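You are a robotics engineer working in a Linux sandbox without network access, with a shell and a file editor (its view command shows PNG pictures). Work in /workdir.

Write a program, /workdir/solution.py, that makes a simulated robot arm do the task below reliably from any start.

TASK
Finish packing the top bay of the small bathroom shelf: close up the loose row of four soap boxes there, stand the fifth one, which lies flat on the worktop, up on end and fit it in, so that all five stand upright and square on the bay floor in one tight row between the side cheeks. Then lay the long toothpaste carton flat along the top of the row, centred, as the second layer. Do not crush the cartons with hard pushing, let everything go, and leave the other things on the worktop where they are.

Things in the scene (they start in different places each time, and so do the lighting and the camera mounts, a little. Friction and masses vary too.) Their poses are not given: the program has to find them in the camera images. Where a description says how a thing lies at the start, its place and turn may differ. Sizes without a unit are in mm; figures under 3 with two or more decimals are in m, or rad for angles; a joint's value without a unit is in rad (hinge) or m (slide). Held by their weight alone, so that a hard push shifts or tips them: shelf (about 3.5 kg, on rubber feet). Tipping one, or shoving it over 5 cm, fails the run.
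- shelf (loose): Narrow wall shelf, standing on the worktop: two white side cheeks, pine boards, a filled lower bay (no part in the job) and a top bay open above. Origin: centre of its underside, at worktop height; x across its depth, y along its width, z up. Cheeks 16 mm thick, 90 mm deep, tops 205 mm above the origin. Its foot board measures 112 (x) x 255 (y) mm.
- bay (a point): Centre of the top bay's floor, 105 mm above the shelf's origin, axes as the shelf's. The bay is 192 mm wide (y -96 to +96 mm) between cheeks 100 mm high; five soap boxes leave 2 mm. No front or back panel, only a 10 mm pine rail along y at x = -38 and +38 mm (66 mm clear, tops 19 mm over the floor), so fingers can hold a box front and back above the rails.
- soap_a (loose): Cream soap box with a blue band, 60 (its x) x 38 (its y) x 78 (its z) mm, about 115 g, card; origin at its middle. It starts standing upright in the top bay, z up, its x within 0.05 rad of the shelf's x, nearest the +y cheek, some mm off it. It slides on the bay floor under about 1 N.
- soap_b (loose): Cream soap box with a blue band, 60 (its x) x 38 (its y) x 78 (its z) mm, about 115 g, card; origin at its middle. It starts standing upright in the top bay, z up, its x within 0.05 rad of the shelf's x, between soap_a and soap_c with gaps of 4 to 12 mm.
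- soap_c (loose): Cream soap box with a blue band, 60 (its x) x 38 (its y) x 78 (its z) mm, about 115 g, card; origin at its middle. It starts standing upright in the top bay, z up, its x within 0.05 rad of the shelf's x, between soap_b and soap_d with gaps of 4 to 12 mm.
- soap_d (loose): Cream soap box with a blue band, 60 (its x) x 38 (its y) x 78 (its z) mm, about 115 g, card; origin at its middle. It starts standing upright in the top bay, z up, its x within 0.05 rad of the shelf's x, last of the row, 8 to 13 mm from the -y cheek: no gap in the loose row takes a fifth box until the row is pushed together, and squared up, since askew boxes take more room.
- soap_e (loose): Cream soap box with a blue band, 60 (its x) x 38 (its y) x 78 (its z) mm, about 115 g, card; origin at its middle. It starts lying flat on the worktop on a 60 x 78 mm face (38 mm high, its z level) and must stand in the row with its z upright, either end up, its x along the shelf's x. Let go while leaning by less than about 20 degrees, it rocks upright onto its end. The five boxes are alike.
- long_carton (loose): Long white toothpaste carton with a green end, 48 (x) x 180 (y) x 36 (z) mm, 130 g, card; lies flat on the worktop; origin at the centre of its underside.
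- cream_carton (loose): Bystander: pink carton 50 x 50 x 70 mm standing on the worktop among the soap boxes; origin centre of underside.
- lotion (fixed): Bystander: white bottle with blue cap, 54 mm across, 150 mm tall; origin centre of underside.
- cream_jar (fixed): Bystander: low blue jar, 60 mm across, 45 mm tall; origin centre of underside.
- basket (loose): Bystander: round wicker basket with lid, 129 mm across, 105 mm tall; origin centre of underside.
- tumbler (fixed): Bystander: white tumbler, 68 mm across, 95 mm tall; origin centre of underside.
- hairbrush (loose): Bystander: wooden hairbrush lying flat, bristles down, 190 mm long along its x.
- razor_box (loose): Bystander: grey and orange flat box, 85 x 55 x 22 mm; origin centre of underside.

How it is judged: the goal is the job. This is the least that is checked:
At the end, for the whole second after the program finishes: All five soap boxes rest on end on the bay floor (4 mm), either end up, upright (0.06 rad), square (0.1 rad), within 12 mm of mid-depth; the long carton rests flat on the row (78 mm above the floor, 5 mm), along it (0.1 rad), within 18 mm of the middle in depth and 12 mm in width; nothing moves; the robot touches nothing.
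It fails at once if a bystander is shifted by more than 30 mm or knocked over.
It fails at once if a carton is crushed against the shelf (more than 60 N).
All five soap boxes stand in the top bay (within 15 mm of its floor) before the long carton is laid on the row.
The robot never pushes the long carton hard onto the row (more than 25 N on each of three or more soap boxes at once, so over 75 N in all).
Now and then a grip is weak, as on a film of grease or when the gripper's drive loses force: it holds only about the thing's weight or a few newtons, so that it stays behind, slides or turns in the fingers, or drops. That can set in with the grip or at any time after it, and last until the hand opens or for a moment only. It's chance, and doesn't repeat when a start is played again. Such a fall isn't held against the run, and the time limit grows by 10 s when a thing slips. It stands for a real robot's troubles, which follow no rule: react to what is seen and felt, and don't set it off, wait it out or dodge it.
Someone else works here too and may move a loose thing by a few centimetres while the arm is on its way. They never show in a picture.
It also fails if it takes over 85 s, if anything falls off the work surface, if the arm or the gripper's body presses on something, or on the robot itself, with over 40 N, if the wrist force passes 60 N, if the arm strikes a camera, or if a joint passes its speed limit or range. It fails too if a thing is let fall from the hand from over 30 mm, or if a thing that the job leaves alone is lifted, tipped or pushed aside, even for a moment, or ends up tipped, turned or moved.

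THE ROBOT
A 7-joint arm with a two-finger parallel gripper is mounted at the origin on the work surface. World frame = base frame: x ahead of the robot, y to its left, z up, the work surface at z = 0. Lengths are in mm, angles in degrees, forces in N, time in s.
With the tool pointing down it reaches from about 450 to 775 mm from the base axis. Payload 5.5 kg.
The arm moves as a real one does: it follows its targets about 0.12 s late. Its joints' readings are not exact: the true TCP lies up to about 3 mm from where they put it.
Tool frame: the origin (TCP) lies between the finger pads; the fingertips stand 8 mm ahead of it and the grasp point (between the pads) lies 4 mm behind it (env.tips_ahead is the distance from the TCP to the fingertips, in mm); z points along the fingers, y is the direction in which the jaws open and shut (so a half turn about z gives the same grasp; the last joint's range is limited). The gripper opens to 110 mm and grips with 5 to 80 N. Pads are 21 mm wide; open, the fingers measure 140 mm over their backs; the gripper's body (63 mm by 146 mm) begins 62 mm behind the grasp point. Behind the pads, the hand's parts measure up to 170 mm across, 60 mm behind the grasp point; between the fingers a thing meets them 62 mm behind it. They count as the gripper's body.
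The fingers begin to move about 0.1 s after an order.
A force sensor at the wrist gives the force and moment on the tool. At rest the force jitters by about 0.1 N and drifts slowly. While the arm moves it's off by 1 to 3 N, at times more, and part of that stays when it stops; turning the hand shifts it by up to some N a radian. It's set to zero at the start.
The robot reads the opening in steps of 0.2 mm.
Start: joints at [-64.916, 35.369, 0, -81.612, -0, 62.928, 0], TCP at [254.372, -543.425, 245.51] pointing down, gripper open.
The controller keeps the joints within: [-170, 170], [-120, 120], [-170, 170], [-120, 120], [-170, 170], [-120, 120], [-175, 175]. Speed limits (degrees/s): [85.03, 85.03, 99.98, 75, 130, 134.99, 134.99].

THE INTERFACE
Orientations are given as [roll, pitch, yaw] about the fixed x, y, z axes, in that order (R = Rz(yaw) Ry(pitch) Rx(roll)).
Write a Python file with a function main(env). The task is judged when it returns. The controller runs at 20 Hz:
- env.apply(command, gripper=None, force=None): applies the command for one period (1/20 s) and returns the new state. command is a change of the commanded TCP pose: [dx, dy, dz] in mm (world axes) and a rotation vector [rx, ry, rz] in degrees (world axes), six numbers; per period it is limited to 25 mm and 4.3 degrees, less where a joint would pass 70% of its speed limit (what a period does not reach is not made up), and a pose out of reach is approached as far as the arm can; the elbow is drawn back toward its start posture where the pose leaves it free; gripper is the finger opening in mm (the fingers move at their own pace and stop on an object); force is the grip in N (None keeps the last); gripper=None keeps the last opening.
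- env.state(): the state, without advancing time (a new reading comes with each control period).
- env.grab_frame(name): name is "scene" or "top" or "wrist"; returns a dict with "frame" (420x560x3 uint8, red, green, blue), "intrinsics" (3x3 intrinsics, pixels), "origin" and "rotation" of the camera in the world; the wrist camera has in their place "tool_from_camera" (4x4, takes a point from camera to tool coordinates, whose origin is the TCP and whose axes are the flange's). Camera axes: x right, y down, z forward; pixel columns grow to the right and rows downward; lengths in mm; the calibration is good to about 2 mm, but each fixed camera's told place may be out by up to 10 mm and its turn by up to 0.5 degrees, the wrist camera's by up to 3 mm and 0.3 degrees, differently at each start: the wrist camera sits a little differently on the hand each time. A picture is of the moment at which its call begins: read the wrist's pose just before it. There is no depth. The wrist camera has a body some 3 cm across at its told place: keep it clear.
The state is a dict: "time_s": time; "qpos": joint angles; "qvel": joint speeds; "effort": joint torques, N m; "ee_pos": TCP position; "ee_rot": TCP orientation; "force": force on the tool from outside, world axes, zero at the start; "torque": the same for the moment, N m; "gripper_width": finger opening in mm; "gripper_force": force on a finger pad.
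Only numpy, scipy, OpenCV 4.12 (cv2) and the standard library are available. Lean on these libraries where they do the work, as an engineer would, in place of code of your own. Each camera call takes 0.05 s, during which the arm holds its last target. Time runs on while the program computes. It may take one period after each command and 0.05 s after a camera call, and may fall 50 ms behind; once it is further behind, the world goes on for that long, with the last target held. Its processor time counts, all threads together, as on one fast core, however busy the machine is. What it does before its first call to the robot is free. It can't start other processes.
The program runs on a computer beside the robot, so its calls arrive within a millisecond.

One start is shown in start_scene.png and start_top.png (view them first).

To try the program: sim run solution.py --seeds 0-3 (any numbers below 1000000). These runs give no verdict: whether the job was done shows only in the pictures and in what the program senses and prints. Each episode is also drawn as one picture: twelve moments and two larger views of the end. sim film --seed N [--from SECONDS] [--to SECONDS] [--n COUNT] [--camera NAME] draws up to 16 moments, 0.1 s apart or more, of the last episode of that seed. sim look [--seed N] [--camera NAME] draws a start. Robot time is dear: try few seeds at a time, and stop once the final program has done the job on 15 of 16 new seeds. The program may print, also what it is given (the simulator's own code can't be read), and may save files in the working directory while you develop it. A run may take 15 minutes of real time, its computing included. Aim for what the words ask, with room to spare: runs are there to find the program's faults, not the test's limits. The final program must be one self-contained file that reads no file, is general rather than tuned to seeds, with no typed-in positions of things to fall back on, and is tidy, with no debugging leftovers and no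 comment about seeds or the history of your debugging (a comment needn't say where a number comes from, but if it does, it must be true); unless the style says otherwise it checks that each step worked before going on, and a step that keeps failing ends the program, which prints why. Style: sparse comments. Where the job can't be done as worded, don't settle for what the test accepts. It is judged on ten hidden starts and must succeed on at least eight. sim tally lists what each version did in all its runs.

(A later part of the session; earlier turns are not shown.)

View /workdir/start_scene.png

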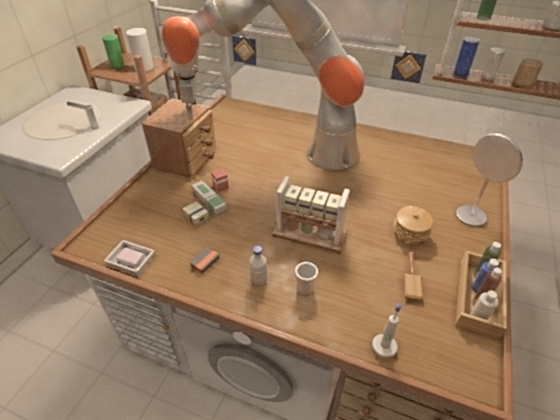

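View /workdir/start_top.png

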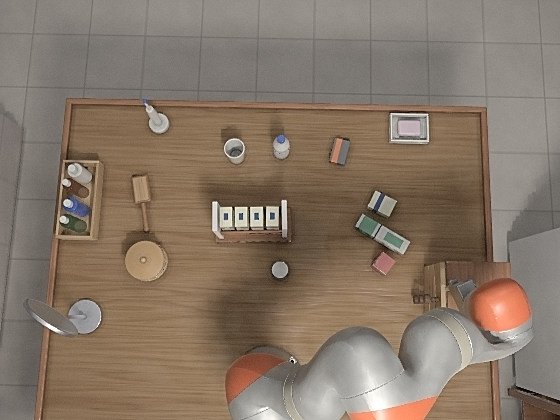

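```bash
cd /workdir && cat solution.py | sed -n 1,620p
```

```bash
cd /workdir && cat solution.py | sed -n 620,1250p
```

```text
"""Pack the top bay of the shelf: close the row, add the fifth soap box, lay the carton on top.

A pose is (x, y, z, yaw, tilt) in mm and degrees: z axis down, turned by yaw about the vertical,
then tilted about its own y. Boxes use the tool's axes: sizes are (length, gripped width, height).
The shelf's x runs along the row, towards the cheek at which the gap is made.
"""
from collections import namedtuple
from functools import cached_property
from itertools import product

import cv2
import numpy as np
from scipy.ndimage import uniform_filter1d
from scipy.optimize import least_squares
from scipy.spatial.transform import Rotation

cv2.setNumThreads(1)

SOAP_FLAT, SOAP_SIDE, SOAP_END = (78, 60, 38), (78, 38, 60), (38, 60, 78)
SOAP = (SOAP_FLAT, SOAP_SIDE, SOAP_END)
CARTON = (180, 48, 36)
ROW_OUTLINE = (226, 68, 183)
PINK_HEIGHT, JAR_HEIGHT, RAZOR_HEIGHT = 70, 45, 22
CREAM_HUE = 0.05
FLOOR, ROW_TOP, CHEEK_TOP, BAY_HALF = 105, 183, 205, 96
PITCH = SOAP_END[0]
CLOSED_ROW = -BAY_HALF + PITCH * (np.arange(4) + 0.5)
SLOT = BAY_HALF - PITCH / 2 - 1
CORNERS = np.array(list(product((-0.5, 0.5), repeat=3)))

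Box = namedtuple("Box", "size pose")


class Failure(Exception):
    """The job cannot go on."""


class Setback(Exception):
    """A step went wrong and may be tried again."""


# ---------------------------------------------------------------- geometry

def rotation(pose):
    yaw, tilt = np.radians(np.moveaxis(np.asarray(pose, float)[..., 3:], -1, 0))
    c, s, ct, st = np.cos(yaw), np.sin(yaw), np.cos(tilt), np.sin(tilt)
    rows = [c * ct, s, c * st, s * ct, -c, s * st, st, 0 * c, -ct]
    return np.stack(rows, -1).reshape(*yaw.shape, 3, 3)


def to_world(pose, points):
    return np.asarray(points, float) @ rotation(pose).T + pose[:3]


def to_local(pose, points):
    return (np.asarray(points, float) - pose[:3]) @ rotation(pose)


def moved(pose, x=0.0, y=0.0, z=0.0, tilt=0.0):
    """The pose shifted along its own axes, then tilted."""
    return np.r_[to_world(pose, (x, y, z)), pose[3], pose[4] + tilt]


def raised(pose, height):
    return pose + np.array([0, 0, height, 0, 0])


def wrap(angle, period=360):
    return (angle + period / 2) % period - period / 2


def corners(box):
    return to_world(box.pose, CORNERS * box.size)


def outside(box, points):
    """Horizontal distance of points from a resting box."""
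    excess = np.abs(to_local(box.pose, points))[..., :2] - np.array(box.size[:2]) / 2
    return np.linalg.norm(np.maximum(excess, 0), axis=-1)


def cheeks(shelf):
    return [Box((16, 90, 100), moved(shelf, x=side * (BAY_HALF + 8), z=-155)) for side in (-1, 1)]


def in_row(shelf, x):
    return Box(SOAP_END, moved(shelf, x=x, z=-(FLOOR + ROW_TOP) / 2))


def shelf_outline(shelf):
    return Box((255, 112, CHEEK_TOP), raised(shelf, CHEEK_TOP / 2))


def shelf_parts(shelf):
    """The foot board and the upright part."""
    return [Box((255, 112, 24), raised(shelf, 12)), Box((224, 90, CHEEK_TOP), raised(shelf, CHEEK_TOP / 2))]


class Grid:
    """A raster on a horizontal plane: columns along x, rows along y."""

    def __init__(self, low, high, cell):
        self.low, self.cell = np.array(low, float), cell
        self.size = tuple(int(n) for n in (np.array(high) - self.low) / cell + 1)

    def index(self, points):
        ij = np.rint((points[..., :2] - self.low) / self.cell).astype(int)
        return np.clip(ij[..., 1], 0, self.size[1] - 1), np.clip(ij[..., 0], 0, self.size[0] - 1)

    def points(self, z=0.0):
        x, y = np.meshgrid(*(self.low[k] + self.cell * np.arange(self.size[k]) for k in (0, 1)))
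        return np.dstack([x, y, np.full_like(x, z)])


def disc(radius):
    return cv2.getStructuringElement(cv2.MORPH_ELLIPSE, (2 * int(radius) + 1,) * 2)


WORKTOP = Grid((0, -750), (1000, 750), 5)
REACHABLE = Grid((200, -560), (880, 580), 4)


# ---------------------------------------------------------------- vision

class View:
    """A calibrated picture with its colour classes; `blockers` are boxes that hide part of it.

    Colours are log ratios, which shading hardly changes: `red` is red over green, and `hue` is
    green over red and blue.
    """

    def __init__(self, frame, intrinsics, axes, eye, blockers=()):
        self.eye, self.blockers = eye, list(blockers)
        self.matrix = intrinsics @ axes.T
        self.focal = intrinsics[0, 0]
        self.image = cv2.GaussianBlur(frame.astype(np.float32), (0, 0), 0.8)
        red, self.light, blue = cv2.split(cv2.log(self.image + 8))
        self.red, self.hue = red - self.light, 2 * self.light - red - blue
        red_sample, hue_sample = self.red[::4, ::4], self.hue[::4, ::4]
        wood = (red_sample > 0.15) & (red_sample < 0.4)
        self.wood_red, self.wood_hue = np.median(red_sample[wood]), np.median(hue_sample[wood])
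        wood_light = np.median(self.light[::4, ::4][wood])
        self.pale = np.clip((self.wood_red - 0.11 - self.red) / 0.05, -1, 1)
        self.green = (self.red < -0.06) & (self.hue > 0.2)
        self.blue = (blue - red > 0.12) & (self.hue < 0.1)
        self.pink = (self.hue < self.wood_hue - 0.1) & (self.red > 0.2) & (blue - red > -0.62)
        self.orange = (self.red > self.wood_red + 0.09) & (blue - red < -0.5) & (red > wood_light + self.wood_red)

    def project(self, points):
        ray = (points - self.eye) @ self.matrix.T
        return ray[..., :2] / np.maximum(ray[..., 2:], 1e-3)

    def on_plane(self, pixels, z):
        ray = np.c_[pixels, np.ones(len(pixels))] @ np.linalg.inv(self.matrix).T
        return self.eye + ray * (z - self.eye[2]) / ray[:, 2:]

    def silhouette(self, boxes, grow=0):
        mask = np.zeros(self.pale.shape, np.uint8)
        for box in boxes:
            pixels = np.clip(self.project(corners(box)), -5000, 5000)
            cv2.fillConvexPoly(mask, cv2.convexHull(np.rint(pixels).astype(np.int32)), 1)
        return cv2.dilate(mask, disc(grow)) > 0

    def rectify(self, image, grid, z):
        plane = np.c_[[grid.cell, 0, 0], [0, grid.cell, 0], np.r_[grid.low, z] - self.eye]
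        return cv2.warpPerspective(image.astype(np.float32), self.matrix @ plane, grid.size,
                                   flags=cv2.INTER_LINEAR | cv2.WARP_INVERSE_MAP)

    def sample(self, image, pixels):
        return cv2.remap(image, pixels.astype(np.float32), None, cv2.INTER_LINEAR,
                         borderMode=cv2.BORDER_REPLICATE)

    def sees(self, points, others=()):
        pixels = self.project(points)
        seen = np.all((pixels > 3) & (pixels < np.array(self.pale.shape[::-1]) - 4), axis=-1)
        for size, pose in self.blockers + list(others):
            eye = to_local(pose, self.eye)
            ray = to_local(pose, points) - eye + 1e-9
            a, b = ((sign * np.array(size) / 2 - eye) / ray for sign in (-1, 1))
            seen &= np.minimum(a, b).max(-1) > np.minimum(np.maximum(a, b).min(-1), 0.99)
        return seen

    def not_wood(self):
        return ((self.red < 0.55 * self.wood_red) | (self.red > self.wood_red + 0.11)
                | (np.abs(self.hue - self.wood_hue) > 0.08))

    @cached_property
    def edges(self):
        dx, dy = (np.int16(125 * cv2.Sobel(self.light, -1, *order)) for order in ((1, 0), (0, 1)))
        return cv2.Canny(dx, dy, 50, 90, L2gradient=True) > 0

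    def cluttered(self):
        """All but the open worktop; wooden things are told from it by their outlines."""
        bare = cv2.erode(np.uint8(~(self.not_wood() | self.edges)), disc(3))
        _, blobs, stats, _ = cv2.connectedComponentsWithStats(bare, connectivity=4)
        area = np.r_[0, stats[1:, cv2.CC_STAT_AREA]]
        return 1 - cv2.dilate(np.uint8(area > 0.15 * area.max())[blobs], disc(3))


def edge_samples(segments):
    """Points along segments, clear of their ends, and a second point for each one's direction."""
    pairs = []
    for a, b in np.asarray(segments, float):
        length = np.linalg.norm(b - a)
        along = np.linspace(3, length - 3, max(3, int(length / 3)))[:, None]
        pairs.append([a + (b - a) * (along + ahead) / length for ahead in (0, 1)])
    return np.concatenate(pairs, axis=1)


def visible_edges(box, eye, top_only=False):
    half, eye = np.array(box.size) / 2, to_local(box.pose, eye)
    segments = []
    for a, b in product(CORNERS * box.size, repeat=2):
        shared = a == b
        if shared.sum() != 2 or a.sum() > b.sum() or (top_only and max(a[2], b[2]) > 0):
            continue
        facing = (eye * np.sign(a) - half)[shared]
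        # A face seen almost edge-on blurs its two edges into one.
        if facing.max() > 0.06 * np.linalg.norm(eye):
            segments.append((a, b))
    return edge_samples(segments)


def fit_edges(view, model, spread, reach=5.0, others=(), tolerance=1.5):
    """Fit model(change) -> edge samples to the picture; returns the change and the share matched."""
    spread = np.array(spread, float)
    change = np.zeros(len(spread))
    for span in (reach, reach / 2, 1.5, tolerance / 1.5):
        points, ahead = model(change)
        seen = view.sees(points, others)
        if seen.sum() < 12:
            return change, 0.0
        pixels = view.project(points[seen])
        along = view.project(ahead[seen]) - pixels
        along /= np.linalg.norm(along, axis=1, keepdims=True)
        normal = along[:, ::-1] * (1, -1)
        width = max(2.0, span * view.focal / np.linalg.norm(points.mean(0) - view.eye))
        steps = np.arange(-np.ceil(width) - 1.5, np.ceil(width) + 1.6, 0.5)
        lines = pixels[:, None] + steps[:, None] * normal[:, None]
        profile = sum(view.sample(view.image, lines + k * along[:, None]) for k in (-2, 0, 2)) / 3
        slope = np.linalg.norm(profile[:, 2:] - profile[:, :-2], axis=2)
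        peak = (slope[:, 1:-1] >= slope[:, 2:]) & (slope[:, 1:-1] > slope[:, :-2])
        merit = peak * np.sqrt(slope[:, 1:-1]) * np.exp(-0.5 * (steps[2:-2] / width) ** 2)
        rows, best = np.arange(len(pixels)), merit.argmax(1)
        left, mid, right = (slope[rows, best + k] for k in range(3))
        found = peak[rows, best] & (mid > 6)
        offset = steps[best + 2] + 0.25 * (right - left) / np.maximum(2 * mid - left - right, 1e-3)
        target = pixels + offset[:, None] * normal
        weight = found * np.sqrt(np.minimum(mid / 30, 1))

        def misses(x):
            return np.sum((view.project(model(x)[0][seen]) - target) * normal, axis=1)

        change = least_squares(lambda x: np.r_[weight * misses(x), x / spread], change,
                               loss="soft_l1" if span > 2 else "cauchy", f_scale=0.7,
                               ftol=1e-3, xtol=1e-3, max_nfev=12).x
    return change, float(np.mean(found & (np.abs(misses(change)) < tolerance)))


def fit_resting(view, box, others=()):
    samples = visible_edges(box, view.eye)

    def pose(d):
        return box.pose + (d[0], d[1], 0, d[2], 0)

    change, match = fit_edges(view, lambda d: to_world(pose(d), samples), (20, 20, 20), 5, others)
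    return Box(box.size, pose(change)), match


def fit_held(view, tool, size, hold, others=()):
    """Refine (x, z, tilt) of a box between the pads; y and yaw are left only a little play."""
    def pose(d):
        return moved(tool, x=hold[0] + d[0], y=d[3], z=hold[1] + d[1], tilt=hold[2] + d[2]) + (0, 0, 0, d[4], 0)

    samples = visible_edges(Box(size, pose(np.zeros(5))), view.eye)
    change, match = fit_edges(view, lambda d: to_world(pose(d), samples), (10, 10, 10, 0.5, 0.3), 3, others)
    return hold + change[:3], match


def top_faces(view, size, support, grid, count, by_outline=False):
    """The best places and turns for a box's top face, by its paleness or its outline, with scores."""
    z = support + size[2]
    image = np.exp(-cv2.distanceTransform(np.uint8(~view.edges), cv2.DIST_L2, 3) / 3) if by_outline else view.pale
    flat = view.rectify(image * ~view.silhouette(view.blockers), grid, z)
    radius = grid.cell * int((np.hypot(*size[:2]) / 2 + 10) / grid.cell)
    kernel_points = Grid([-radius] * 2, [radius] * 2, grid.cell).points()
    yaws = np.arange(0, 180, 5 if size[0] > 100 or by_outline else 10)
    scores = []
    for yaw in yaws:
        local = to_local(np.r_[0, 0, 0, yaw, 0], kernel_points)[..., :2]
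        excess = np.max(np.abs(local) - np.array(size[:2]) / 2, axis=-1)
        inner, rim, ring = excess <= 0, np.abs(excess) <= grid.cell / 2, (excess > 2) & (excess < 10)
        kernel = rim / rim.sum() if by_outline else (inner / inner.sum() - ring / ring.sum()) / 2
        scores.append(cv2.filter2D(flat, -1, np.float32(kernel)))
    score, turn = np.max(scores, axis=0), np.argmax(scores, axis=0)
    rows, cols = np.nonzero((score == cv2.dilate(score, disc(20 / grid.cell))) & (score > 0.35))
    found = [(score[r, c], Box(size, np.r_[grid.low + grid.cell * np.array([c, r]),
                                           z - size[2] / 2, yaws[turn[r, c]], 0]))
             for r, c in zip(rows, cols)]
    return sorted(found, key=lambda item: -item[0])[:count]


def colours_fit(view, box):
    lid = Box((box.size[0] - 6, box.size[1] - 6, 0), moved(box.pose, z=-box.size[2] / 2))
    face = view.silhouette([lid]) & ~view.silhouette(view.blockers)
    if face.sum() < 50 or view.pale[face].mean() < 0.4:
        return False
    if box.size == CARTON:
        return view.green[face].mean() > 0.12
    return view.green[face].mean() < 0.03 and np.percentile(view.hue[face], 65) > CREAM_HUE


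def survey(view, sizes, shelf):
    """Rough pose of a carton on the worktop, from the top camera."""
    found = [item for size in sizes for item in top_faces(view, size, 0, REACHABLE, 12)]
    for _, box in sorted(found, key=lambda item: -item[0]):
        if outside(shelf_outline(shelf), box.pose[:3]) > 5 and colours_fit(view, box):
            return box
    return None


def locate(view, sizes, near, radius, avoid=()):
    """Exact pose of a carton on the worktop around a point, from the wrist camera."""
    reach = radius + max(sizes[0]) / 2 + 10
    grid = Grid(near[:2] - reach, near[:2] + reach, 2.5)
    best, best_merit = None, 0
    for size in sizes:
        for score, box in top_faces(view, size, 0, grid, 3):
            if any(outside(other, box.pose[:3]) == 0 for other in avoid):
                continue
            box, match = fit_resting(view, box)
            if match > 0.55 and score + match > best_merit and colours_fit(view, box):
                best, best_merit = box, score + match
    return best


def locate_perched(view, sizes, shelf):
    """Pose of a carton that has come to rest on the row, on a cheek or part way into the gap."""
    grid = Grid(shelf[:2] - 200, shelf[:2] + 200, 2.5)
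    seen = labels(view)
    offsets = to_local(shelf, seen)[:, None, :2] - np.c_[CLOSED_ROW, np.zeros(4)]
    row_labels = seen[np.linalg.norm(offsets, axis=2).min(axis=1) < 4]
    guesses = [box for size in sizes
               for support in (ROW_TOP, CHEEK_TOP - 5) + ((125, 145, 165) if size == SOAP_END else ())
               for _, box in top_faces(view, size, support, grid, 2, by_outline=True)]
    if SOAP_FLAT in sizes:
        guesses += [Box(SOAP_FLAT, moved(shelf, x=x, z=-z, tilt=tilt))
                    for x in (70, 82, 94) for tilt, z in ((12, 218), (26, 214), (40, 208), (55, 200))]
    best, best_merit = None, 0
    for box in guesses:
        for reach in (7, 4):
            samples = visible_edges(box, view.eye, top_only=corners(box)[:, 2].min() < 150)
            change, match = fit_edges(view, lambda d: to_world(box.pose + d, samples), (20, 20, 10, 20, 8), reach)
            box = Box(box.size, box.pose + change)
        merit = match ** 3 * np.sqrt(samples.shape[1])
        resting = (FLOOR + 6 if box.size == SOAP_END else 145) < corners(box)[:, 2].min() < CHEEK_TOP + 8
        # The row's own seams can pass for a box, but a real one would hide the labels under it.
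        if (match > 0.72 and merit > best_merit and resting and outside(shelf_outline(shelf), box.pose[:3]) == 0
                and view.sees(row_labels, [box]).all() and colours_fit(view, box)):
            best, best_merit = box, merit
    if best and best.size == SOAP_FLAT and abs(best.pose[4]) > 45:
        return Box(SOAP_END, moved(best.pose, tilt=-90 * np.sign(best.pose[4])))
    return best


def labels(view):
    """Centres of the blue labels on pale faces, taken to lie at the height of the row's top."""
    count, blobs, stats, centres = cv2.connectedComponentsWithStats(np.uint8(view.blue))
    hidden = view.silhouette(view.blockers)
    found = []
    for k in range(1, count):
        x, y, w, h, area = stats[k]
        if area < 6:
            continue
        centre = view.on_plane(centres[k:k + 1], ROW_TOP + 1)[0]
        square = view.project(centre + 10 * np.array([(0, 0, 0), (1, 0, 0), (0, 1, 0)]))
        area_mm = area * 100 / abs(np.linalg.det(square[1:] - square[0]))
        angles = np.radians(np.arange(0, 360, 30))
        ring = centre + 16 * np.c_[np.cos(angles), np.sin(angles), 0 * angles]
        pixels = view.project(ring)[None]
        cream = (view.sample(view.pale, pixels) > 0) & (view.sample(view.hue, pixels) > CREAM_HUE - 0.02)
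        whole = min(x, y) > 0 and not hidden[y:y + h, x:x + w][blobs[y:y + h, x:x + w] == k].any()
        if 100 < area_mm < 450 and whole and cream.mean() > 0.7:
            found.append(centre)
    return np.array(found).reshape(-1, 3)


def survey_shelf(view):
    """Rough pose of the shelf from the top camera, with the gap's end to the robot's right."""
    for _, row in top_faces(view, ROW_OUTLINE, 0, REACHABLE, 4):
        if colours_fit(view, row) and view.blue[view.silhouette([row])].any():
            return np.r_[row.pose[:2], 0, 270 + wrap(row.pose[3] - 270, 180), 0]
    raise Failure("the top camera does not show the row of soap boxes")


def locate_shelf(view, prior):
    """Shelf pose (or None) and the places of the labels along its row, from the wrist camera."""
    points = labels(view)
    points = points[np.all(np.abs(to_local(prior, points)[:, :2]) < (150, 60), axis=1)]
    # Keep the longest run of evenly spaced labels; the loose box may show beyond a cheek.
    points = points[np.argsort(to_local(prior, points)[:, 0])]
    points = max(np.split(points, np.nonzero(np.linalg.norm(np.diff(points, axis=0), axis=1) > 54)[0] + 1), key=len)
    if len(points) < 3:
        return fit_shelf(view, prior), []
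    shelf = prior.copy()
    shelf[3] -= np.degrees(np.arctan(np.polyfit(*to_local(prior, points).T[:2], 1)[0]))
    shelf = moved(shelf, y=np.median(to_local(shelf, points)[:, 1]))
    places = to_local(shelf, points)[:, 0]

    # Slide along the row until the cheeks' outer edges part white from wood.
    shifts = np.arange(places.max() - 81, places.min() + 81)
    if not len(shifts):
        return fit_shelf(view, prior), []
    rim = np.array([(side, y) for side in (-1, 1) for y in np.linspace(-38, 38, 12)])
    sides = []
    for out in (BAY_HALF + 12, BAY_HALF + 20):
        local = np.c_[rim[:, 0] * out, rim[:, 1], np.full(len(rim), -CHEEK_TOP)]
        sides.append(to_world(shelf, local + shifts[:, None, None] * (1, 0, 0)))
    inner, outer = (view.sample(view.light, view.project(p)) + 0.3 * view.sample(view.pale, view.project(p))
                    for p in sides)
    contrast = np.sum((inner - outer) * (view.sees(sides[0]) & view.sees(sides[1])), axis=1)
    shelf = moved(shelf, x=shifts[uniform_filter1d(contrast, 7).argmax()])

    shelf = fit_shelf(view, shelf)
    return shelf, [] if shelf is None else np.sort(to_local(shelf, points)[:, 0])


def fit_shelf(view, shelf, least_match=0.5):
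    samples = np.concatenate([to_local(shelf, to_world(c.pose, visible_edges(c, view.eye, True)))
                              for c in cheeks(shelf)], axis=1)

    def pose(d):
        return shelf + (d[0], d[1], 0, d[2], 0)

    # The cheeks' edges are rounded, so where they appear depends on the light.
    change, match = fit_edges(view, lambda d: to_world(pose(d), samples), (10, 10, 5), tolerance=3)
    return pose(change) if match > least_match else None


def hand_blockers(tool, opening):
    fingers = [Box((24, 18, 76), moved(tool, y=side * (opening / 2 + 7.5), z=-28.5)) for side in (-1, 1)]
    return fingers + [Box((44, 170, 10), moved(tool, z=-71))]


def camera_error(view, tool, opening):
    """How far the open fingers appear from where they are, in tool axes."""
    segments = []
    for side in (-1, 1):
        y = side * opening / 2
        segments += [((-10.5, y, 8), (10.5, y, 8)), ((-10.5, y, 8), (-10.5, y + side * 15, 8))]
    samples = edge_samples(segments)
    change, match = fit_edges(view, lambda d: to_world(tool, samples + d), (5, 5, 5), 4)
    return change if match > 0.7 else np.zeros(3)


def carve_heights(top, scene, shelf, soap, carton):
    """Upper bound on the height of things, from their silhouettes in the two fixed cameras."""
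    def in_both(masks, z):
        return np.all([view.rectify(mask, WORKTOP, z) > 0.5 for view, mask in zip((top, scene), masks)], axis=0)

    clutter = cv2.dilate(top.cluttered(), disc(1)), cv2.dilate(scene.cluttered(), disc(5))
    blue = [cv2.dilate(np.uint8(view.blue), disc(5)) for view in (top, scene)]
    heights, caps = np.zeros((2, *WORKTOP.size[::-1]), np.float32)
    solid = heights == 0
    for z in range(10, 220, 15):
        solid &= in_both(clutter, z)
        heights[solid] = z + 10
        caps[in_both(blue, z)] = z + 10

    # Two silhouettes overrate a low thing that has a tall one behind it; the known ones are cut to size.
    def footprint(colour, areas, reach, z):
        colour = cv2.morphologyEx(np.uint8(colour), cv2.MORPH_OPEN, np.ones((3, 3)))
        _, blobs, stats, _ = cv2.connectedComponentsWithStats(colour)
        area = stats[:, cv2.CC_STAT_AREA]
        mask = np.uint8((area > areas[0]) & (area < areas[1]))[blobs]
        return top.rectify(cv2.dilate(mask, disc(reach)), WORKTOP, z) > 0.5

    cells = WORKTOP.points()
    limit = np.full_like(heights, 220)
    for region, height in ((outside(soap, cells) < 30, 0),
                           (outside(shelf_outline(shelf), cells) < 10, 24),
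                           (footprint(top.orange, (70, 260), 14, RAZOR_HEIGHT), RAZOR_HEIGHT + 4),
                           (outside(carton, cells) < 22, CARTON[2] + 4),
                           (footprint(top.pink, (150, 600), 6, PINK_HEIGHT), PINK_HEIGHT)):
        limit[region] = height
    heights = cv2.morphologyEx(np.minimum(heights, limit), cv2.MORPH_OPEN, np.ones((3, 3)))
    # The white bottle can vanish in the worktop's glare; its blue cap does not.
    caps *= (caps > 120) & (caps < 200) & (outside(shelf_outline(shelf), cells) > 0)
    return np.maximum(heights, cv2.dilate(caps, disc(3)))


# ---------------------------------------------------------------- arm

SHOULDER, UPPER_ARM, FOREARM, WRIST_TO_TCP = 360, 420, 400, 275.5
JOINT_SPEED = np.array([41, 46, 56, 42, 72, 75, 75])
TRAVEL_SPEED, CARRY_SPEED, TURN_SPEED = 430, 330, 78
PERIOD = 0.05
GRIP, LIGHT_GRIP = 20, 8


def joints(poses):
    """Joint angles with the elbow upright, which is the posture the controller tends to."""
    axes = rotation(poses)
    x, y, z = np.moveaxis(poses[..., :3] - WRIST_TO_TCP * axes[..., 2], -1, 0)
    r, z = np.hypot(x, y), z - SHOULDER
    cosine = (r ** 2 + z ** 2 - UPPER_ARM ** 2 - FOREARM ** 2) / (2 * UPPER_ARM * FOREARM)
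    q1, bend = np.arctan2(y, x), np.arccos(np.clip(cosine, -1, 1))
    q2 = np.arctan2(r, z) - np.arctan2(FOREARM * np.sin(bend), UPPER_ARM + FOREARM * np.cos(bend))
    forearm = Rotation.from_euler("ZY", np.c_[q1.ravel(), (q2 + bend).ravel()]).as_matrix()
    wrist = np.swapaxes(forearm.reshape(axes.shape), -1, -2) @ axes
    q5, q6 = np.arctan2(wrist[..., 1, 2], wrist[..., 0, 2]), np.arccos(wrist[..., 2, 2])
    q7 = np.arctan2(wrist[..., 2, 1], -wrist[..., 2, 0])
    return np.degrees(np.stack([q1, q2, 0 * q1, -bend, q5, q6, q7], -1))


def comfortable(poses):
    """Well inside the joints' ranges, and with room to lift straight up without folding the elbow."""
    q = joints(poses)
    wrist = poses[..., :3] - WRIST_TO_TCP * rotation(poses)[..., 2]
    inside = (q > (-160, -110, -1, -119, -130, 14, -155)) & (q < (160, 110, 1, -22, 130, 105, 155))
    return inside.all(-1) & (np.hypot(wrist[..., 0], wrist[..., 1]) > 414)


def move_time(a, b, speed=TRAVEL_SPEED):
    joint = np.max(np.abs(joints(a) - joints(b)) / JOINT_SPEED, axis=-1)
    return np.max([joint, np.linalg.norm((a - b)[..., :3], axis=-1) / speed,
                   np.linalg.norm((a - b)[..., 3:], axis=-1) / TURN_SPEED], axis=0)


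def ring(radius, z):
    angles = np.radians(np.arange(0, 360, 45))
    return np.c_[radius * np.cos(angles), radius * np.sin(angles), np.full(8, z)]


HAND = np.vstack([list(product((-32, 0, 32), np.linspace(-85, 85, 7), (-64, -130))),
                  list(product((-98, -62), (-18, 18), (-110, -150))),
                  ring(55, -150), ring(55, -195), ring(85, -240), ring(85, -290), ring(70, -345)])


def finger_points(opening):
    sides = [side * (opening / 2 + depth) for side in (-1, 1) for depth in (0, 7.5, 15)]
    return np.array(list(product((-10.5, 0, 10.5), sides, (8, -28))))


def swept_points(poses, extra):
    """World points of the hand, the forearm's underside and `extra` tool points, for each pose."""
    axes = rotation(poses)
    points = np.vstack([HAND, extra]) @ np.swapaxes(axes, -1, -2) + poses[:, None, :3]
    q = np.radians(joints(poses))
    slope = q[:, 1] - q[:, 3]
    back = -np.c_[np.sin(slope) * np.cos(q[:, 0]), np.sin(slope) * np.sin(q[:, 0]), np.cos(slope)]
    wrist = poses[:, :3] - WRIST_TO_TCP * axes[..., 2] - (0, 0, 100)
    return np.concatenate([points, wrist[:, None] + back[:, None] * np.array([[90], [170]])], axis=1)


class Arm:
    def __init__(self, env):
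        self.env, self.state = env, env.state()
        self.opening, self.grip, self.held_width = 110, GRIP, None
        self.camera_error = np.zeros(3)
        self.pose = np.array([0, 0, 0, 180 + self.state["qpos"][0] - self.state["qpos"][6], 0])
        self.resync()

    def measured(self):
        axes = Rotation.from_euler("xyz", self.state["ee_rot"], degrees=True).as_matrix()
        yaw, tilt = np.degrees(np.arctan2((axes[0, 1], axes[2, 0]), (-axes[1, 1], -axes[2, 2])))
        return np.r_[self.state["ee_pos"], self.pose[3] + wrap(yaw - self.pose[3]), tilt], axes

    def resync(self):
        self.pose, self.axes = self.measured()

    def step(self, pose):
        axes = rotation(pose)
        turn = Rotation.from_matrix(axes @ self.axes.T).as_rotvec(degrees=True)
        self.state = self.env.apply(np.r_[pose[:3] - self.pose[:3], turn], self.opening, self.grip)
        self.pose, self.axes = np.array(pose), axes
        if self.held_width and self.state["gripper_width"] < self.held_width - 6:
            self.held_width = None
            raise Setback("the carton left the fingers")

    def wait(self, periods):
        for _ in range(periods):
            self.step(self.pose)

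    def follow(self, waypoints, speed=TRAVEL_SPEED, settle=True):
        path = [self.pose[None]]
        for goal in waypoints:
            start = path[-1][-1]
            path.append(np.linspace(start, goal, 2 + int(np.abs(goal - start).max() / 8))[1:])
        path = np.vstack(path)
        q = joints(path)
        if np.abs(np.diff(q, axis=0)).max() > 60 or q[:, 3].max() > -5 or q[:, 3].min() < -122:
            raise Failure(f"the way to {np.round(path[-1])} is out of the arm's range")
        times = np.r_[0, np.cumsum(move_time(path[1:], path[:-1], speed) + 1e-6)]
        half = 3 if times[-1] > 0.6 else 2 if times[-1] > 0.15 else 1
        ticks = PERIOD * np.arange(1 - half, np.ceil(times[-1] / PERIOD) + half + 1)
        poses = np.transpose([np.interp(ticks, times, column) for column in path.T])
        force_limit = np.linalg.norm(self.state["force"]) + 20
        for pose in uniform_filter1d(poses, 2 * half + 1, axis=0, mode="nearest"):
            self.step(pose)
            if np.linalg.norm(self.state["force"]) > force_limit:
                self.step(raised(self.measured()[0], 3))
                raise Setback("the hand bumped into something")
        if settle:
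            self.settle()

    def move(self, goal, speed=TRAVEL_SPEED, settle=True):
        self.follow([goal], speed, settle)

    def settle(self):
        goal = self.pose
        for tick in range(24):
            self.step(self.pose)
            if np.abs(self.measured()[0] - goal).max() < 0.4:
                return
            if tick == 7:
                # The controller drops what a period does not reach, so command the remainder.
                self.resync()
                for pose in np.linspace(self.pose, goal, 12):
                    self.step(pose)
```

```text
                    self.step(pose)
        raise Setback("the arm does not reach its target")

    def resting_force(self):
        readings = []
        for _ in range(3):
            self.wait(1)
            readings.append(self.state["force"])
        return np.mean(readings[1:], axis=0)

    def feel(self, direction, legs, limit):
        """Advance by legs of (distance, speed); True once the force against the motion passes `limit`."""
        zero, start = self.resting_force(), self.pose
        course = np.r_[direction, 0, 0]
        legs = np.array([leg for leg in legs if leg[0] > 0], float)
        ends, done, idle = np.cumsum(legs[:, 0]), 0.0, 0
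        while idle < 4:
            leg = min(np.searchsorted(ends, done, side="right"), len(legs) - 1)
            done = min(done + legs[leg, 1] * PERIOD, ends[leg])
            idle += done == ends[-1]
            self.step(start + done * course)
            if (zero - self.state["force"]) @ direction > limit:
                # Take back what the arm has not yet travelled; a mere spike is gone by the next reading.
                self.step(start + (self.state["ee_pos"] - start[:3]) @ direction * course)
                if (zero - self.state["force"]) @ direction > 0.6 * limit:
                    return True
        return False

    def wait_for_fingers(self):
        self.wait(3)
        for _ in range(20):
            before = self.state["gripper_width"]
            self.wait(1)
            if abs(self.state["gripper_width"] - before) < 0.7:
                return

    def close_on(self, width):
        self.grip = GRIP
        for opening in np.arange(min(self.opening, width + 12), width - 6, -2.0):
            self.opening = opening
            self.wait(1)
        self.opening = width - 25
        self.wait_for_fingers()
        if abs(self.state["gripper_width"] - width) > 4:
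            raise Setback(f"the fingers closed to {self.state['gripper_width']:.0f} mm, not {width} mm")
        self.held_width = width

    def release(self, opening):
        self.held_width, self.opening = None, opening
        self.wait_for_fingers()

    def fixed_view(self, name):
        shot = self.env.grab_frame(name)
        axes = Rotation.from_euler("xyz", shot["rotation"], degrees=True).as_matrix()
        return View(shot["frame"], shot["intrinsics"], axes, np.array(shot["origin"]))

    def wrist_view(self):
        self.state = self.env.state()
        tool, axes = self.measured()
        shot = self.env.grab_frame("wrist")
        mount = np.array(shot["tool_from_camera"])
        view = View(shot["frame"], shot["intrinsics"], axes @ mount[:3, :3],
                    tool[:3] + axes @ (mount[:3, 3] - self.camera_error),
                    hand_blockers(tool, self.state["gripper_width"]))
        return view, tool

    def calibrate_camera(self):
        view, tool = self.wrist_view()
        view.blockers = []
        self.camera_error = camera_error(view, tool, self.state["gripper_width"])


# ---------------------------------------------------------------- the job

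DOWN = np.array([0, 0, -1.0])
GRASP_BEHIND_TCP = 4
SET_DOWN_HEIGHT = 26
LEAST_LEAN, MOST_TILT = 8, 76
CAMERA_TILT, CAMERA_AHEAD = -18, 36
TILTS = (0, 12, -12, 26, -26, 42, -42)

Grasp = namedtuple("Grasp", "box pose opening risk")


def grasp_pose(box, offset, tilt):
    """Tool pose with the pads just under the box's top face, `offset` along it from the middle."""
    depth = 20 if box.size[2] > 70 else 15
    return moved(moved(box.pose, x=offset, z=depth - box.size[2] / 2, tilt=tilt), z=GRASP_BEHIND_TCP)


def hold_of(tool, box):
    """How a box sits between the pads: (x, z, tilt) in the tool's frame."""
    x, _, z = to_local(tool, box.pose[:3])
    return np.array([x, z, box.pose[4] - tool[4]])


def tool_for(poses, hold):
    """The tool poses that bring a held box to `poses`."""
    tools = np.array(poses, float)
    tools[..., 4] -= hold[2]
    tools[..., :3] -= rotation(tools) @ (hold[0], 0, hold[1])
    return tools


def load_points(size, hold):
    local = np.array(list(product(np.linspace(-0.5, 0.5, 5), (-0.5, 0.5), (-0.5, 0.5)))) * size
    return Rotation.from_euler("y", hold[2], degrees=True).apply(local) + (hold[0], 0, hold[1])


def facings(box):
    """The box described with each of its half turns that the last joint can match."""
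    middle = 180 + np.degrees(np.arctan2(box.pose[1], box.pose[0]))
    nearest = int(np.rint((middle - box.pose[3]) / 180))
    poses = [box.pose * (1, 1, 1, 1, (-1) ** k) + (0, 0, 0, 180 * k, 0) for k in range(nearest - 1, nearest + 2)]
    return [Box(box.size, pose) for pose in poses if abs(pose[3] - middle) < 150]


def on_worktop(box):
    return box.pose[2] < FLOOR


def crosswise(box):
    return Box((box.size[1], box.size[0], box.size[2]), np.r_[box.pose[:3], box.pose[3] + 90, 0])


class Job:
    def __init__(self, env):
        self.arm = arm = Arm(env)
        self.home = arm.pose.copy()
        top, scene = arm.fixed_view("top"), arm.fixed_view("scene")
        arm.calibrate_camera()
        self.shelf = survey_shelf(top)
        self.soap, self.carton = survey(top, [SOAP_FLAT], self.shelf), survey(top, [CARTON], self.shelf)
        if self.soap is None or self.carton is None:
            raise Failure("the top camera does not show both the loose soap box and the long carton")
        self.cells = WORKTOP.points()
        self.fixtures = carve_heights(top, scene, self.shelf, self.soap, self.carton)
        self.nearby = np.zeros_like(self.fixtures)
        self.row_closed = False
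        self.free_floor = self.load = self.hold = self.target = self.last_held = None

    # -- obstacles and travel

    def heights(self, margin):
        heights = np.maximum(self.fixtures, self.nearby)
        for box in filter(None, (*shelf_parts(self.shelf), self.target)):
            cells = outside(box, self.cells) < 3
            heights[cells] = np.maximum(heights[cells], box.pose[2] + box.size[2] / 2)
        return cv2.dilate(heights, disc(margin / WORKTOP.cell))

    def note_neighbours(self, view, box):
        """Map what stands around the box now: coarsely for the hand, finely for the fingers."""
        clutter = view.not_wood() & ~view.silhouette(view.blockers, 6) & ~view.silhouette([box], 4)
        clutter &= ~view.silhouette([shelf_outline(self.shelf)])
        clutter = cv2.morphologyEx(np.uint8(clutter), cv2.MORPH_OPEN, disc(3))
        pink = cv2.dilate(cv2.morphologyEx(clutter * view.pink, cv2.MORPH_OPEN, disc(5)), disc(5))
        self.nearby = np.max([np.float32(height) * (view.rectify(mask, WORKTOP, 0) > 0.5)
                              for mask, height in ((clutter, JAR_HEIGHT), (pink, PINK_HEIGHT))], axis=0)
        grid = Grid(box.pose[:2] - 130, box.pose[:2] + 130, 1.5)
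        free = (view.rectify(clutter, grid, 0) < 0.5) & (outside(shelf_outline(self.shelf), grid.points()) > 0)
        self.free_floor = grid, grid.cell * cv2.distanceTransform(np.uint8(free), cv2.DIST_L2, 5).clip(0, 100)

    def finger_room(self, box, points):
        if on_worktop(box):
            grid, distance = self.free_floor
            return distance[grid.index(points)].min()
        low = points[points[:, 2] < CHEEK_TOP + 4]
        return min(outside(cheek, low).min(initial=100) for cheek in cheeks(self.shelf))

    def lift_needed(self, poses):
        arm = self.arm
        extra = finger_points(arm.held_width or arm.opening)
        if arm.held_width:
            extra = np.vstack([extra, load_points(self.load, self.hold + (0, 8, 0))])
        points = swept_points(poses, extra)
        return np.max(self.heights(25)[WORKTOP.index(points)] + 20 - points[..., 2], axis=1)

    def travel(self, goal):
        """Swing to the goal around the base, rising over whatever is in the way."""
        start = self.arm.pose
        path = np.linspace(start, goal, 40)
        radius, bearing = (np.linspace(f(start[1], start[0]), f(goal[1], goal[0]), 40)
                           for f in (np.hypot, np.arctan2))
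        path[:, 0], path[:, 1] = radius * np.cos(bearing), radius * np.sin(bearing)
        lift = self.lift_needed(path)
        along = np.linspace(0, np.abs((goal - start) * (1, 1, 0, 2, 2)).max(), 40)
        needed = np.where(lift > 0, path[:, 2] + lift, 0)
        path[:, 2] = np.maximum(path[:, 2], np.max(needed - np.abs(along[:, None] - along), axis=1))
        self.arm.follow([*path, goal], CARRY_SPEED if self.arm.held_width else TRAVEL_SPEED)

    def free_places(self, size, hold, tilt, heights):
        """Tool poses that set a held box down on open worktop with the given tilt."""
        spots = self.cells[::6, ::6].reshape(-1, 3)
        radius = np.hypot(spots[:, 0], spots[:, 1])
        spots = spots[(radius > 490) & (radius < 700) & (spots[:, 0] > 0.7 * radius)
                      & (heights[WORKTOP.index(spots)] == 0) & (outside(shelf_outline(self.shelf), spots) > 110)]
        spots, turns = np.repeat(spots, 21, axis=0), np.tile(np.linspace(-150, 150, 21), len(spots))
        spots[:, 2] = corners(Box(size, np.r_[0, 0, 0, 0, tilt]))[:, 2].max()
        yaws = 180 + np.degrees(np.arctan2(spots[:, 1], spots[:, 0])) + turns
        poses = tool_for(np.c_[spots, yaws, np.full(len(yaws), tilt)], hold)
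        poses = poses[comfortable(poses)]
        points = swept_points(poses, np.vstack([finger_points(size[1] + 30), load_points(size, hold)]))
        under = heights[WORKTOP.index(points)]
        clear = np.all((under == 0) | (points[..., 2] > under + 10), axis=1)
        return poses[clear & (points[:, :len(HAND), 2].min(axis=1) > 18)]

    # -- looking

    def turn_cost(self, yaw):
        return abs(yaw - self.arm.pose[3]) + 0.8 * abs(yaw - self.shelf[3])

    def hover(self, box):
        """Look straight down on a box."""
        self.arm.opening, self.target = 110, box
        yaw = min((faced.pose[3] for faced in facings(box)), key=self.turn_cost)
        pose = moved(np.r_[box.pose[:2], box.pose[2] + 170, yaw, 0], x=CAMERA_AHEAD, tilt=CAMERA_TILT)
        pose[2] += max(self.lift_needed(pose[None])[0], 0)
        home = np.r_[600 * pose[:2] / np.hypot(*pose[:2]), pose[2:]]
        poses = np.linspace(pose, home, 30)
        self.travel(poses[np.argmax(comfortable(poses))])
        self.target = None
        return self.arm.wrist_view()[0]

    def find(self, guess, sizes):
        """Find a carton on the worktop: near the guess first, else with the top camera."""
        avoid = [shelf_outline(self.shelf)]
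        for attempt in range(3):
            if attempt:
                self.travel(self.home)
                guess = survey(self.arm.fixed_view("top"), sizes, self.shelf) or guess
            view = self.hover(guess)
            box = locate(view, sizes, guess.pose, 150, avoid=avoid)
            if box and (np.linalg.norm(box.pose[:2] - guess.pose[:2]) > 45 or box.size != guess.size):
                view = self.hover(box)
                box = locate(view, sizes, box.pose, 40, avoid=avoid)
            if box:
                self.note_neighbours(view, box)
                return box
        raise Failure("the carton is not to be seen lying anywhere it can be picked from")

    def look_at_shelf(self, height=300):
        """Update the shelf's pose; returns the picture and the places of the labels along the row."""
        self.arm.opening = 110
        for rise in (0, 0, 30):
            self.travel(moved(self.shelf, x=15, z=-height - rise))
            view = self.arm.wrist_view()[0]
            shelf, places = locate_shelf(view, self.shelf)
            if shelf is not None:
                shift, self.shelf = np.linalg.norm(shelf[:2] - self.shelf[:2]), shelf
                if shift < 25:
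                    return view, places
        raise Failure("the wrist camera does not find the shelf")

    def held(self):
        return Box(self.load, moved(self.arm.pose, x=self.hold[0], z=self.hold[1], tilt=self.hold[2]))

    def load_bottom(self):
        return corners(self.held())[:, 2].min()

    def check_hold(self, others=()):
        """See how the load sits now. Returns the picture and whether the hold is still a fair one."""
        view, tool = self.arm.wrist_view()
        hold, match = fit_held(view, tool, self.load, self.hold, others)
        change = np.abs(hold - self.hold)
        if match < 0.75 or change.max() > 3:
            starts = [self.hold + (0, slide, turn) for slide in (0, 8, 16)
                      for turn in (0, -10, 10, -25, 25, -45, 45)]
            hold, match = max((fit_held(view, tool, self.load, start, others) for start in starts),
                              key=lambda fit: fit[1])
            change = np.abs(hold - self.hold)
        if match > 0.6:
            # Depth and tilt are known better from the pick than from this picture, unless they changed.
            self.hold = np.where(change > (0, 3, 3 if self.load == CARTON else 1.5), hold, self.hold)
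        view.blockers.append(Box(np.array(self.load) + 3, self.held().pose))
        return view, match > 0.6 and np.all(change < (8, 8, 6))

    # -- picking and setting down

    def plan_grasps(self, box, tilt=0.0, offset=0.0):
        """Reachable grasps with opening and place chosen to keep the fingers off the neighbours."""
        heights = self.heights(20) + 8 if tilt else self.heights(5) + 4
        limit = min(box.size[0] / 2 - 19, 30)
        places = np.unique(np.clip(offset + np.arange(-30, 31, 5), -limit, limit))
        grasps = []
        for faced in facings(box):
            options = []
            for place, spare in product(places, (24, 18, 12, 8)):
                pose = grasp_pose(faced, place, tilt)
                room = self.finger_room(box, to_world(pose, finger_points(box.size[1] + spare)))
                merit = min(room, 12, spare / 2 + 3) - 0.12 * abs(place - offset) + 0.01 * spare
                options.append((merit, room, pose, box.size[1] + spare))
            _, room, pose, opening = max(options, key=lambda option: option[0])
            points = swept_points(pose[None], np.empty((0, 3)))[0]
            at_shelf = (outside(shelf_parts(self.shelf)[1], points) < 6) & (points[:, 2] < CHEEK_TOP + 5)
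            if room < 1 or at_shelf.any() or not comfortable(np.array([pose, moved(pose, z=-60)])).all():
                continue
            overlap = np.maximum(heights[WORKTOP.index(points)] - points[:, 2], 0) * on_worktop(box)
            grasps.append(Grasp(faced, pose, opening, overlap.mean() + max(0, (5 if tilt else 2.5) - room)))
        return grasps

    def pick(self, grasp):
        arm, box = self.arm, grasp.box
        self.target = box
        self.travel(moved(grasp.pose, z=-60))
        self.target = None
        view = arm.wrist_view()[0]
        if on_worktop(box):
            seen = locate(view, [box.size], box.pose, 25)
            change = seen and np.r_[seen.pose[:3] - box.pose[:3], wrap(seen.pose[3] - box.pose[3], 180), 0]
            if seen is None or np.abs(change).max() > 4:
                raise Setback("the carton is no longer where it was seen")
        else:
            change = np.zeros(5)
        arm.opening = grasp.opening
        arm.wait(3)
        arm.move(grasp.pose + change, speed=110)
        self.load, self.hold = box.size, hold_of(arm.pose, Box(box.size, box.pose + change))
        arm.close_on(box.size[1])
        rest = arm.pose
        arm.move(raised(rest, 20), speed=150)
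        if not self.check_hold()[1]:
            if on_worktop(box):
                self.set_down(arm.pose[2] - rest[2])
            raise Setback("the carton slipped as it was lifted")

    def set_down(self, height):
        """Lower the load onto what is expected `height` below it, let go and withdraw."""
        arm = self.arm
        arm.grip = LIGHT_GRIP
        arm.feel(DOWN, [(height - 5, 45), (10, 8)], 2.5)
        self.let_go(55)

    def let_go(self, rise):
        self.last_held = self.held().pose
        self.arm.release(min(self.load[1] + 22, 110))
        self.load = None
        self.arm.move(raised(self.arm.pose, rise), settle=False)

    def put_aside(self):
        """Set the load down on the nearest open spot."""
        tilt = 0 if self.load == CARTON else 90 * np.rint(self.held().pose[4] / 90)
        for margin in (45, 25, 10):
            places = self.free_places(self.load, self.hold, tilt, self.heights(margin))
            if len(places):
                self.travel(raised(places[move_time(places, self.arm.pose).argmin()], SET_DOWN_HEIGHT))
                self.set_down(SET_DOWN_HEIGHT)
                return
        raise Failure("there is no free spot to put the carton down")

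    def move_clear(self, box):
        """Take a hemmed-in box to an open spot by any safe grasp; False if there is none."""
        shapes = [box] if box.size == CARTON else [box, crosswise(box)]
        for tilt, shape in product(TILTS, shapes):
            for grasp in self.plan_grasps(shape, tilt):
                if grasp.risk == 0:
                    self.pick(grasp)
                    self.put_aside()
                    return True
        return False

    def pick_upright(self, box):
        """Pick a box straight from above; False if it had to be moved to an open spot instead."""
        grasps = self.plan_grasps(box)
        if not any(grasp.risk == 0 for grasp in grasps) and self.move_clear(box):
            return False
        if not grasps:
            raise Failure("the carton lies where the hand cannot get at it")
        self.pick(min(grasps, key=lambda grasp: 1000 * grasp.risk + self.turn_cost(grasp.pose[3])))
        return True

    # -- closing the row

    def close_row(self):
        arm, stopped = self.arm, False
        for _ in range(5):
            places = self.look_at_shelf()[1]
            if len(places) != 4:
                continue
            if stopped and np.abs(places - CLOSED_ROW).max() < 4:
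                self.row_closed = True
                return
            try:
                stopped = self.push_row(places[-1])
            except Setback as setback:
                print(f"closing the row: {setback}")
            arm.release(84)
            arm.move(np.r_[arm.pose[:2], CHEEK_TOP + 35, arm.pose[3:]], settle=False)
        raise Failure("the row of four does not close up")

    def push_row(self, place):
        """Grip the last box and slide it along the bay; True if the row stopped at the far cheek."""
        arm = self.arm
        arm.opening = 84
        arm.move(moved(self.shelf, x=place, z=-CHEEK_TOP - 30))
        self.expect_last_label(arm.wrist_view()[0], place)
        arm.move(moved(self.shelf, x=place, z=-FLOOR - 48), speed=150)
        arm.close_on(SOAP_END[1])
        arm.move(raised(arm.pose, 1), settle=False)
        return arm.feel(-rotation(self.shelf)[:, 0], [(place - CLOSED_ROW[-1] - 4, 25), (10, 5)], 8)

    def expect_last_label(self, view, place):
        seen = to_local(self.shelf, labels(view))[:, :2]
        seen = seen[np.all(np.abs(seen) < (BAY_HALF + 16, 50), axis=1)]
        if not len(seen) or np.linalg.norm(seen[seen[:, 0].argmax()] - (place, 0)) > 4.5:
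            raise Setback("the row is no longer where it was seen")

    # -- the fifth box

    def plan_stand_up(self, box):
        """A grasp and a set-down pose, most of a quarter turn apart, that both clear all else."""
        options = [(move_time(self.arm.pose, grasp.pose) + 0.02 * (42 - abs(tilt)),
                    -way * min(90 - LEAST_LEAN, MOST_TILT + abs(tilt)), grasp)
                   for tilt, way in product(TILTS, (1, -1)) if tilt * way >= 0
                   for grasp in self.plan_grasps(box, tilt, -12 * way) if tilt == 0 or grasp.risk == 0]
        least = min((grasp.risk for _, _, grasp in options), default=0)
        options = sorted((option for option in options if option[2].risk <= least), key=lambda option: option[0])
        best_cost, best = np.inf, (None, None)
        for margin, penalty in ((40, 0), (25, 1), (12, 4)):
            heights = self.heights(margin)
            for cost, turn, grasp in options:
                if cost + penalty + 1.5 > best_cost:
                    break
                places = self.free_places(box.size, hold_of(grasp.pose, grasp.box), turn, heights)
                costs = (cost + penalty + move_time(places, grasp.pose)
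                         + np.linalg.norm(places[:, :2] - self.shelf[:2], axis=1) / 1000
                         + np.abs(wrap(places[:, 3] - self.shelf[3], 180)) / 200)
                for k in np.argsort(costs)[:20]:
                    path = np.linspace(raised(grasp.pose, 60), raised(places[k], 60), 20)
                    if (costs[k] < best_cost and comfortable(path).all()
                            and np.abs(np.diff(joints(path), axis=0)).max() < 40):
                        best_cost, best = costs[k], (grasp, places[k])
        return best

    def stand_up(self, box):
        grasp, place = self.plan_stand_up(box)
        if (grasp is None or grasp.risk > 0) and self.move_clear(box):
            return self.where_left(box.size)
        if grasp is None:
            raise Failure("there is no room to stand the soap box up")
        self.pick(grasp)
        self.travel(raised(place, SET_DOWN_HEIGHT))
        self.set_down(SET_DOWN_HEIGHT)
        standing = self.where_left(SOAP_END)
        return standing if box.size == SOAP_FLAT else Box(SOAP_END, crosswise(standing).pose)

    def where_left(self, size):
        return Box(size, np.r_[self.last_held[:2], size[2] / 2, self.last_held[3], 0])

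    def over_shelf(self, x, bottom):
        return tool_for(moved(self.shelf, x=x, z=-bottom - self.load[2] / 2), self.hold)

    def insert(self):
        """Lower the box beside the cheek, feel for the cheek and slide down along it."""
        arm, along = self.arm, rotation(self.shelf)[:, 0]
        for start in (SLOT, SLOT - 3.5):
            arm.grip = GRIP
            self.travel(self.over_shelf(start, CHEEK_TOP + 16))
            view, fair = self.check_hold()
            if not fair:
                raise Setback("the soap box slipped on the way")
            self.expect_last_label(view, CLOSED_ROW[-1] + 0.5)
            arm.move(self.over_shelf(start, CHEEK_TOP + 5), speed=100, settle=False)
            if arm.feel(DOWN, [(10, 15), (8, 25)], 2.5) or not arm.feel(along, [(SLOT + 5.5 - start, 5)], 1.2):
                continue
            arm.grip = LIGHT_GRIP
            arm.move(arm.pose - np.r_[0.5 * along, 0, 0], settle=False)
            arm.feel(DOWN, [(16, 25), (42, 45), (22, 30), (12, 9)], 4)
            if self.load_bottom() > FLOOR + 6:
                self.check_hold([in_row(self.shelf, CLOSED_ROW[-1])])
            if self.load_bottom() < FLOOR + 9:
                self.let_go(80)
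                return
            self.row_closed = False
        raise Setback("the soap box does not go into the gap")

    def soap_is_seated(self, height):
        view, places = self.look_at_shelf(height)
        slot = in_row(self.shelf, SLOT + 0.5)
        samples = visible_edges(slot, view.eye, top_only=True)
        change, match = fit_edges(view, lambda d: to_world(slot.pose, samples + d), (0.3, 5, 10))
        seated = match > 0.65 and abs(change[2]) < 7 and colours_fit(view, slot)
        if seated:
            print(f"soap box: seated, row at {np.round(places, 1)} mm")
            self.row_closed = True
        elif len(places) == 4 and np.abs(places - CLOSED_ROW).max() > 4:
            self.row_closed = False
        return seated

    # -- the long carton

    def lay_carton(self):
        arm = self.arm
        self.travel(self.over_shelf(0, CHEEK_TOP + 22))
        view, fair = self.check_hold()
        if not fair:
            raise Setback("the long carton slipped on the way")
        shelf = fit_shelf(view, self.shelf, 0.72)
        if shelf is None or np.abs(cheeks(shelf)[0].pose - cheeks(self.shelf)[0].pose).max() > 4:
            raise Setback("the shelf is no longer where it was seen")
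        arm.move(self.over_shelf(0, CHEEK_TOP + 5), speed=100)
        arm.grip = LIGHT_GRIP
        arm.feel(DOWN, [(22, 30), (10, 8)], 2.5)
        if self.load_bottom() > ROW_TOP + 12:
            raise Setback("the long carton does not come down on the row")
        self.let_go(50)

    def carton_is_laid(self, height):
        view = self.look_at_shelf(height)[0]
        # The far end is left out: it shows white against the white cheek.
        far_end = Box((60, 90, 2), moved(self.shelf, x=80, z=-ROW_TOP - CARTON[2] - 5))
        goal = Box(CARTON, raised(self.shelf, ROW_TOP + CARTON[2] / 2))
        box, match = fit_resting(view, goal, [far_end, *cheeks(self.shelf)])
        along, across, _ = to_local(goal.pose, box.pose[:3])
        turn = box.pose[3] - goal.pose[3]
        laid = match > 0.5 and max(abs(along), abs(across)) < 7 and abs(turn) < 3 and colours_fit(view, box)
        if laid:
            print(f"long carton: off centre by {along:.1f} mm along and {across:.1f} mm across, "
                  f"turned {turn:.1f} degrees")
        return laid

    # -- the whole

    def recover(self):
        """Empty the hand after a setback."""
        for _ in range(2):
            if self.arm.held_width:
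                self.arm.grip = GRIP
                try:
                    self.put_aside()
                except Setback as setback:
                    print(f"putting it aside: {setback}")
        if self.arm.held_width:
            raise Failure("the carton in the hand cannot be put down")
        if self.load:
            self.let_go(40)

    def deliver(self, name, guess, sizes, place, is_done):
        """Find, pick and place a carton until the wrist camera shows it in its place."""
        box = None
        for _ in range(8):
            if box is None:
                if not self.row_closed:
                    self.close_row()
                box = self.find(guess, sizes)
            self.last_held = box.pose
            try:
                if box.size in (SOAP_FLAT, SOAP_SIDE):
                    guess, box = self.stand_up(box), None
                    continue
                if self.pick_upright(box):
                    place()
                    if is_done(310):
                        return
                at_shelf = self.near_shelf()
            except Setback as setback:
                print(f"{name}: {setback}")
                at_shelf = self.near_shelf()
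                self.recover()
            guess, box = self.where_left(box.size), None
            if at_shelf:
                self.target = Box((255, 112, 290), raised(self.shelf, 145))
                if is_done(330):
                    self.target = None
                    return
                if outside(shelf_outline(self.shelf), guess.pose[:3]) < 70:
                    view = self.hover(Box(guess.size, moved(self.shelf, x=40, z=-CHEEK_TOP)))
                    box = locate_perched(view, sizes, self.shelf)
        raise Failure(f"the {name} could not be put in its place")

    def near_shelf(self):
        return self.arm.pose[2] > FLOOR + 30 and outside(shelf_outline(self.shelf), self.arm.pose[:3]) < 70

    def run(self):
        self.deliver("soap box", self.soap, SOAP, self.insert, self.soap_is_seated)
        self.deliver("long carton", self.carton, [CARTON], self.lay_carton, self.carton_is_laid)


def main(env):
    try:
        Job(env).run()
        print("done: five soap boxes in the row, the long carton on top")
    except (Failure, Setback) as failure:
        print(f"stopped: {failure}")
```

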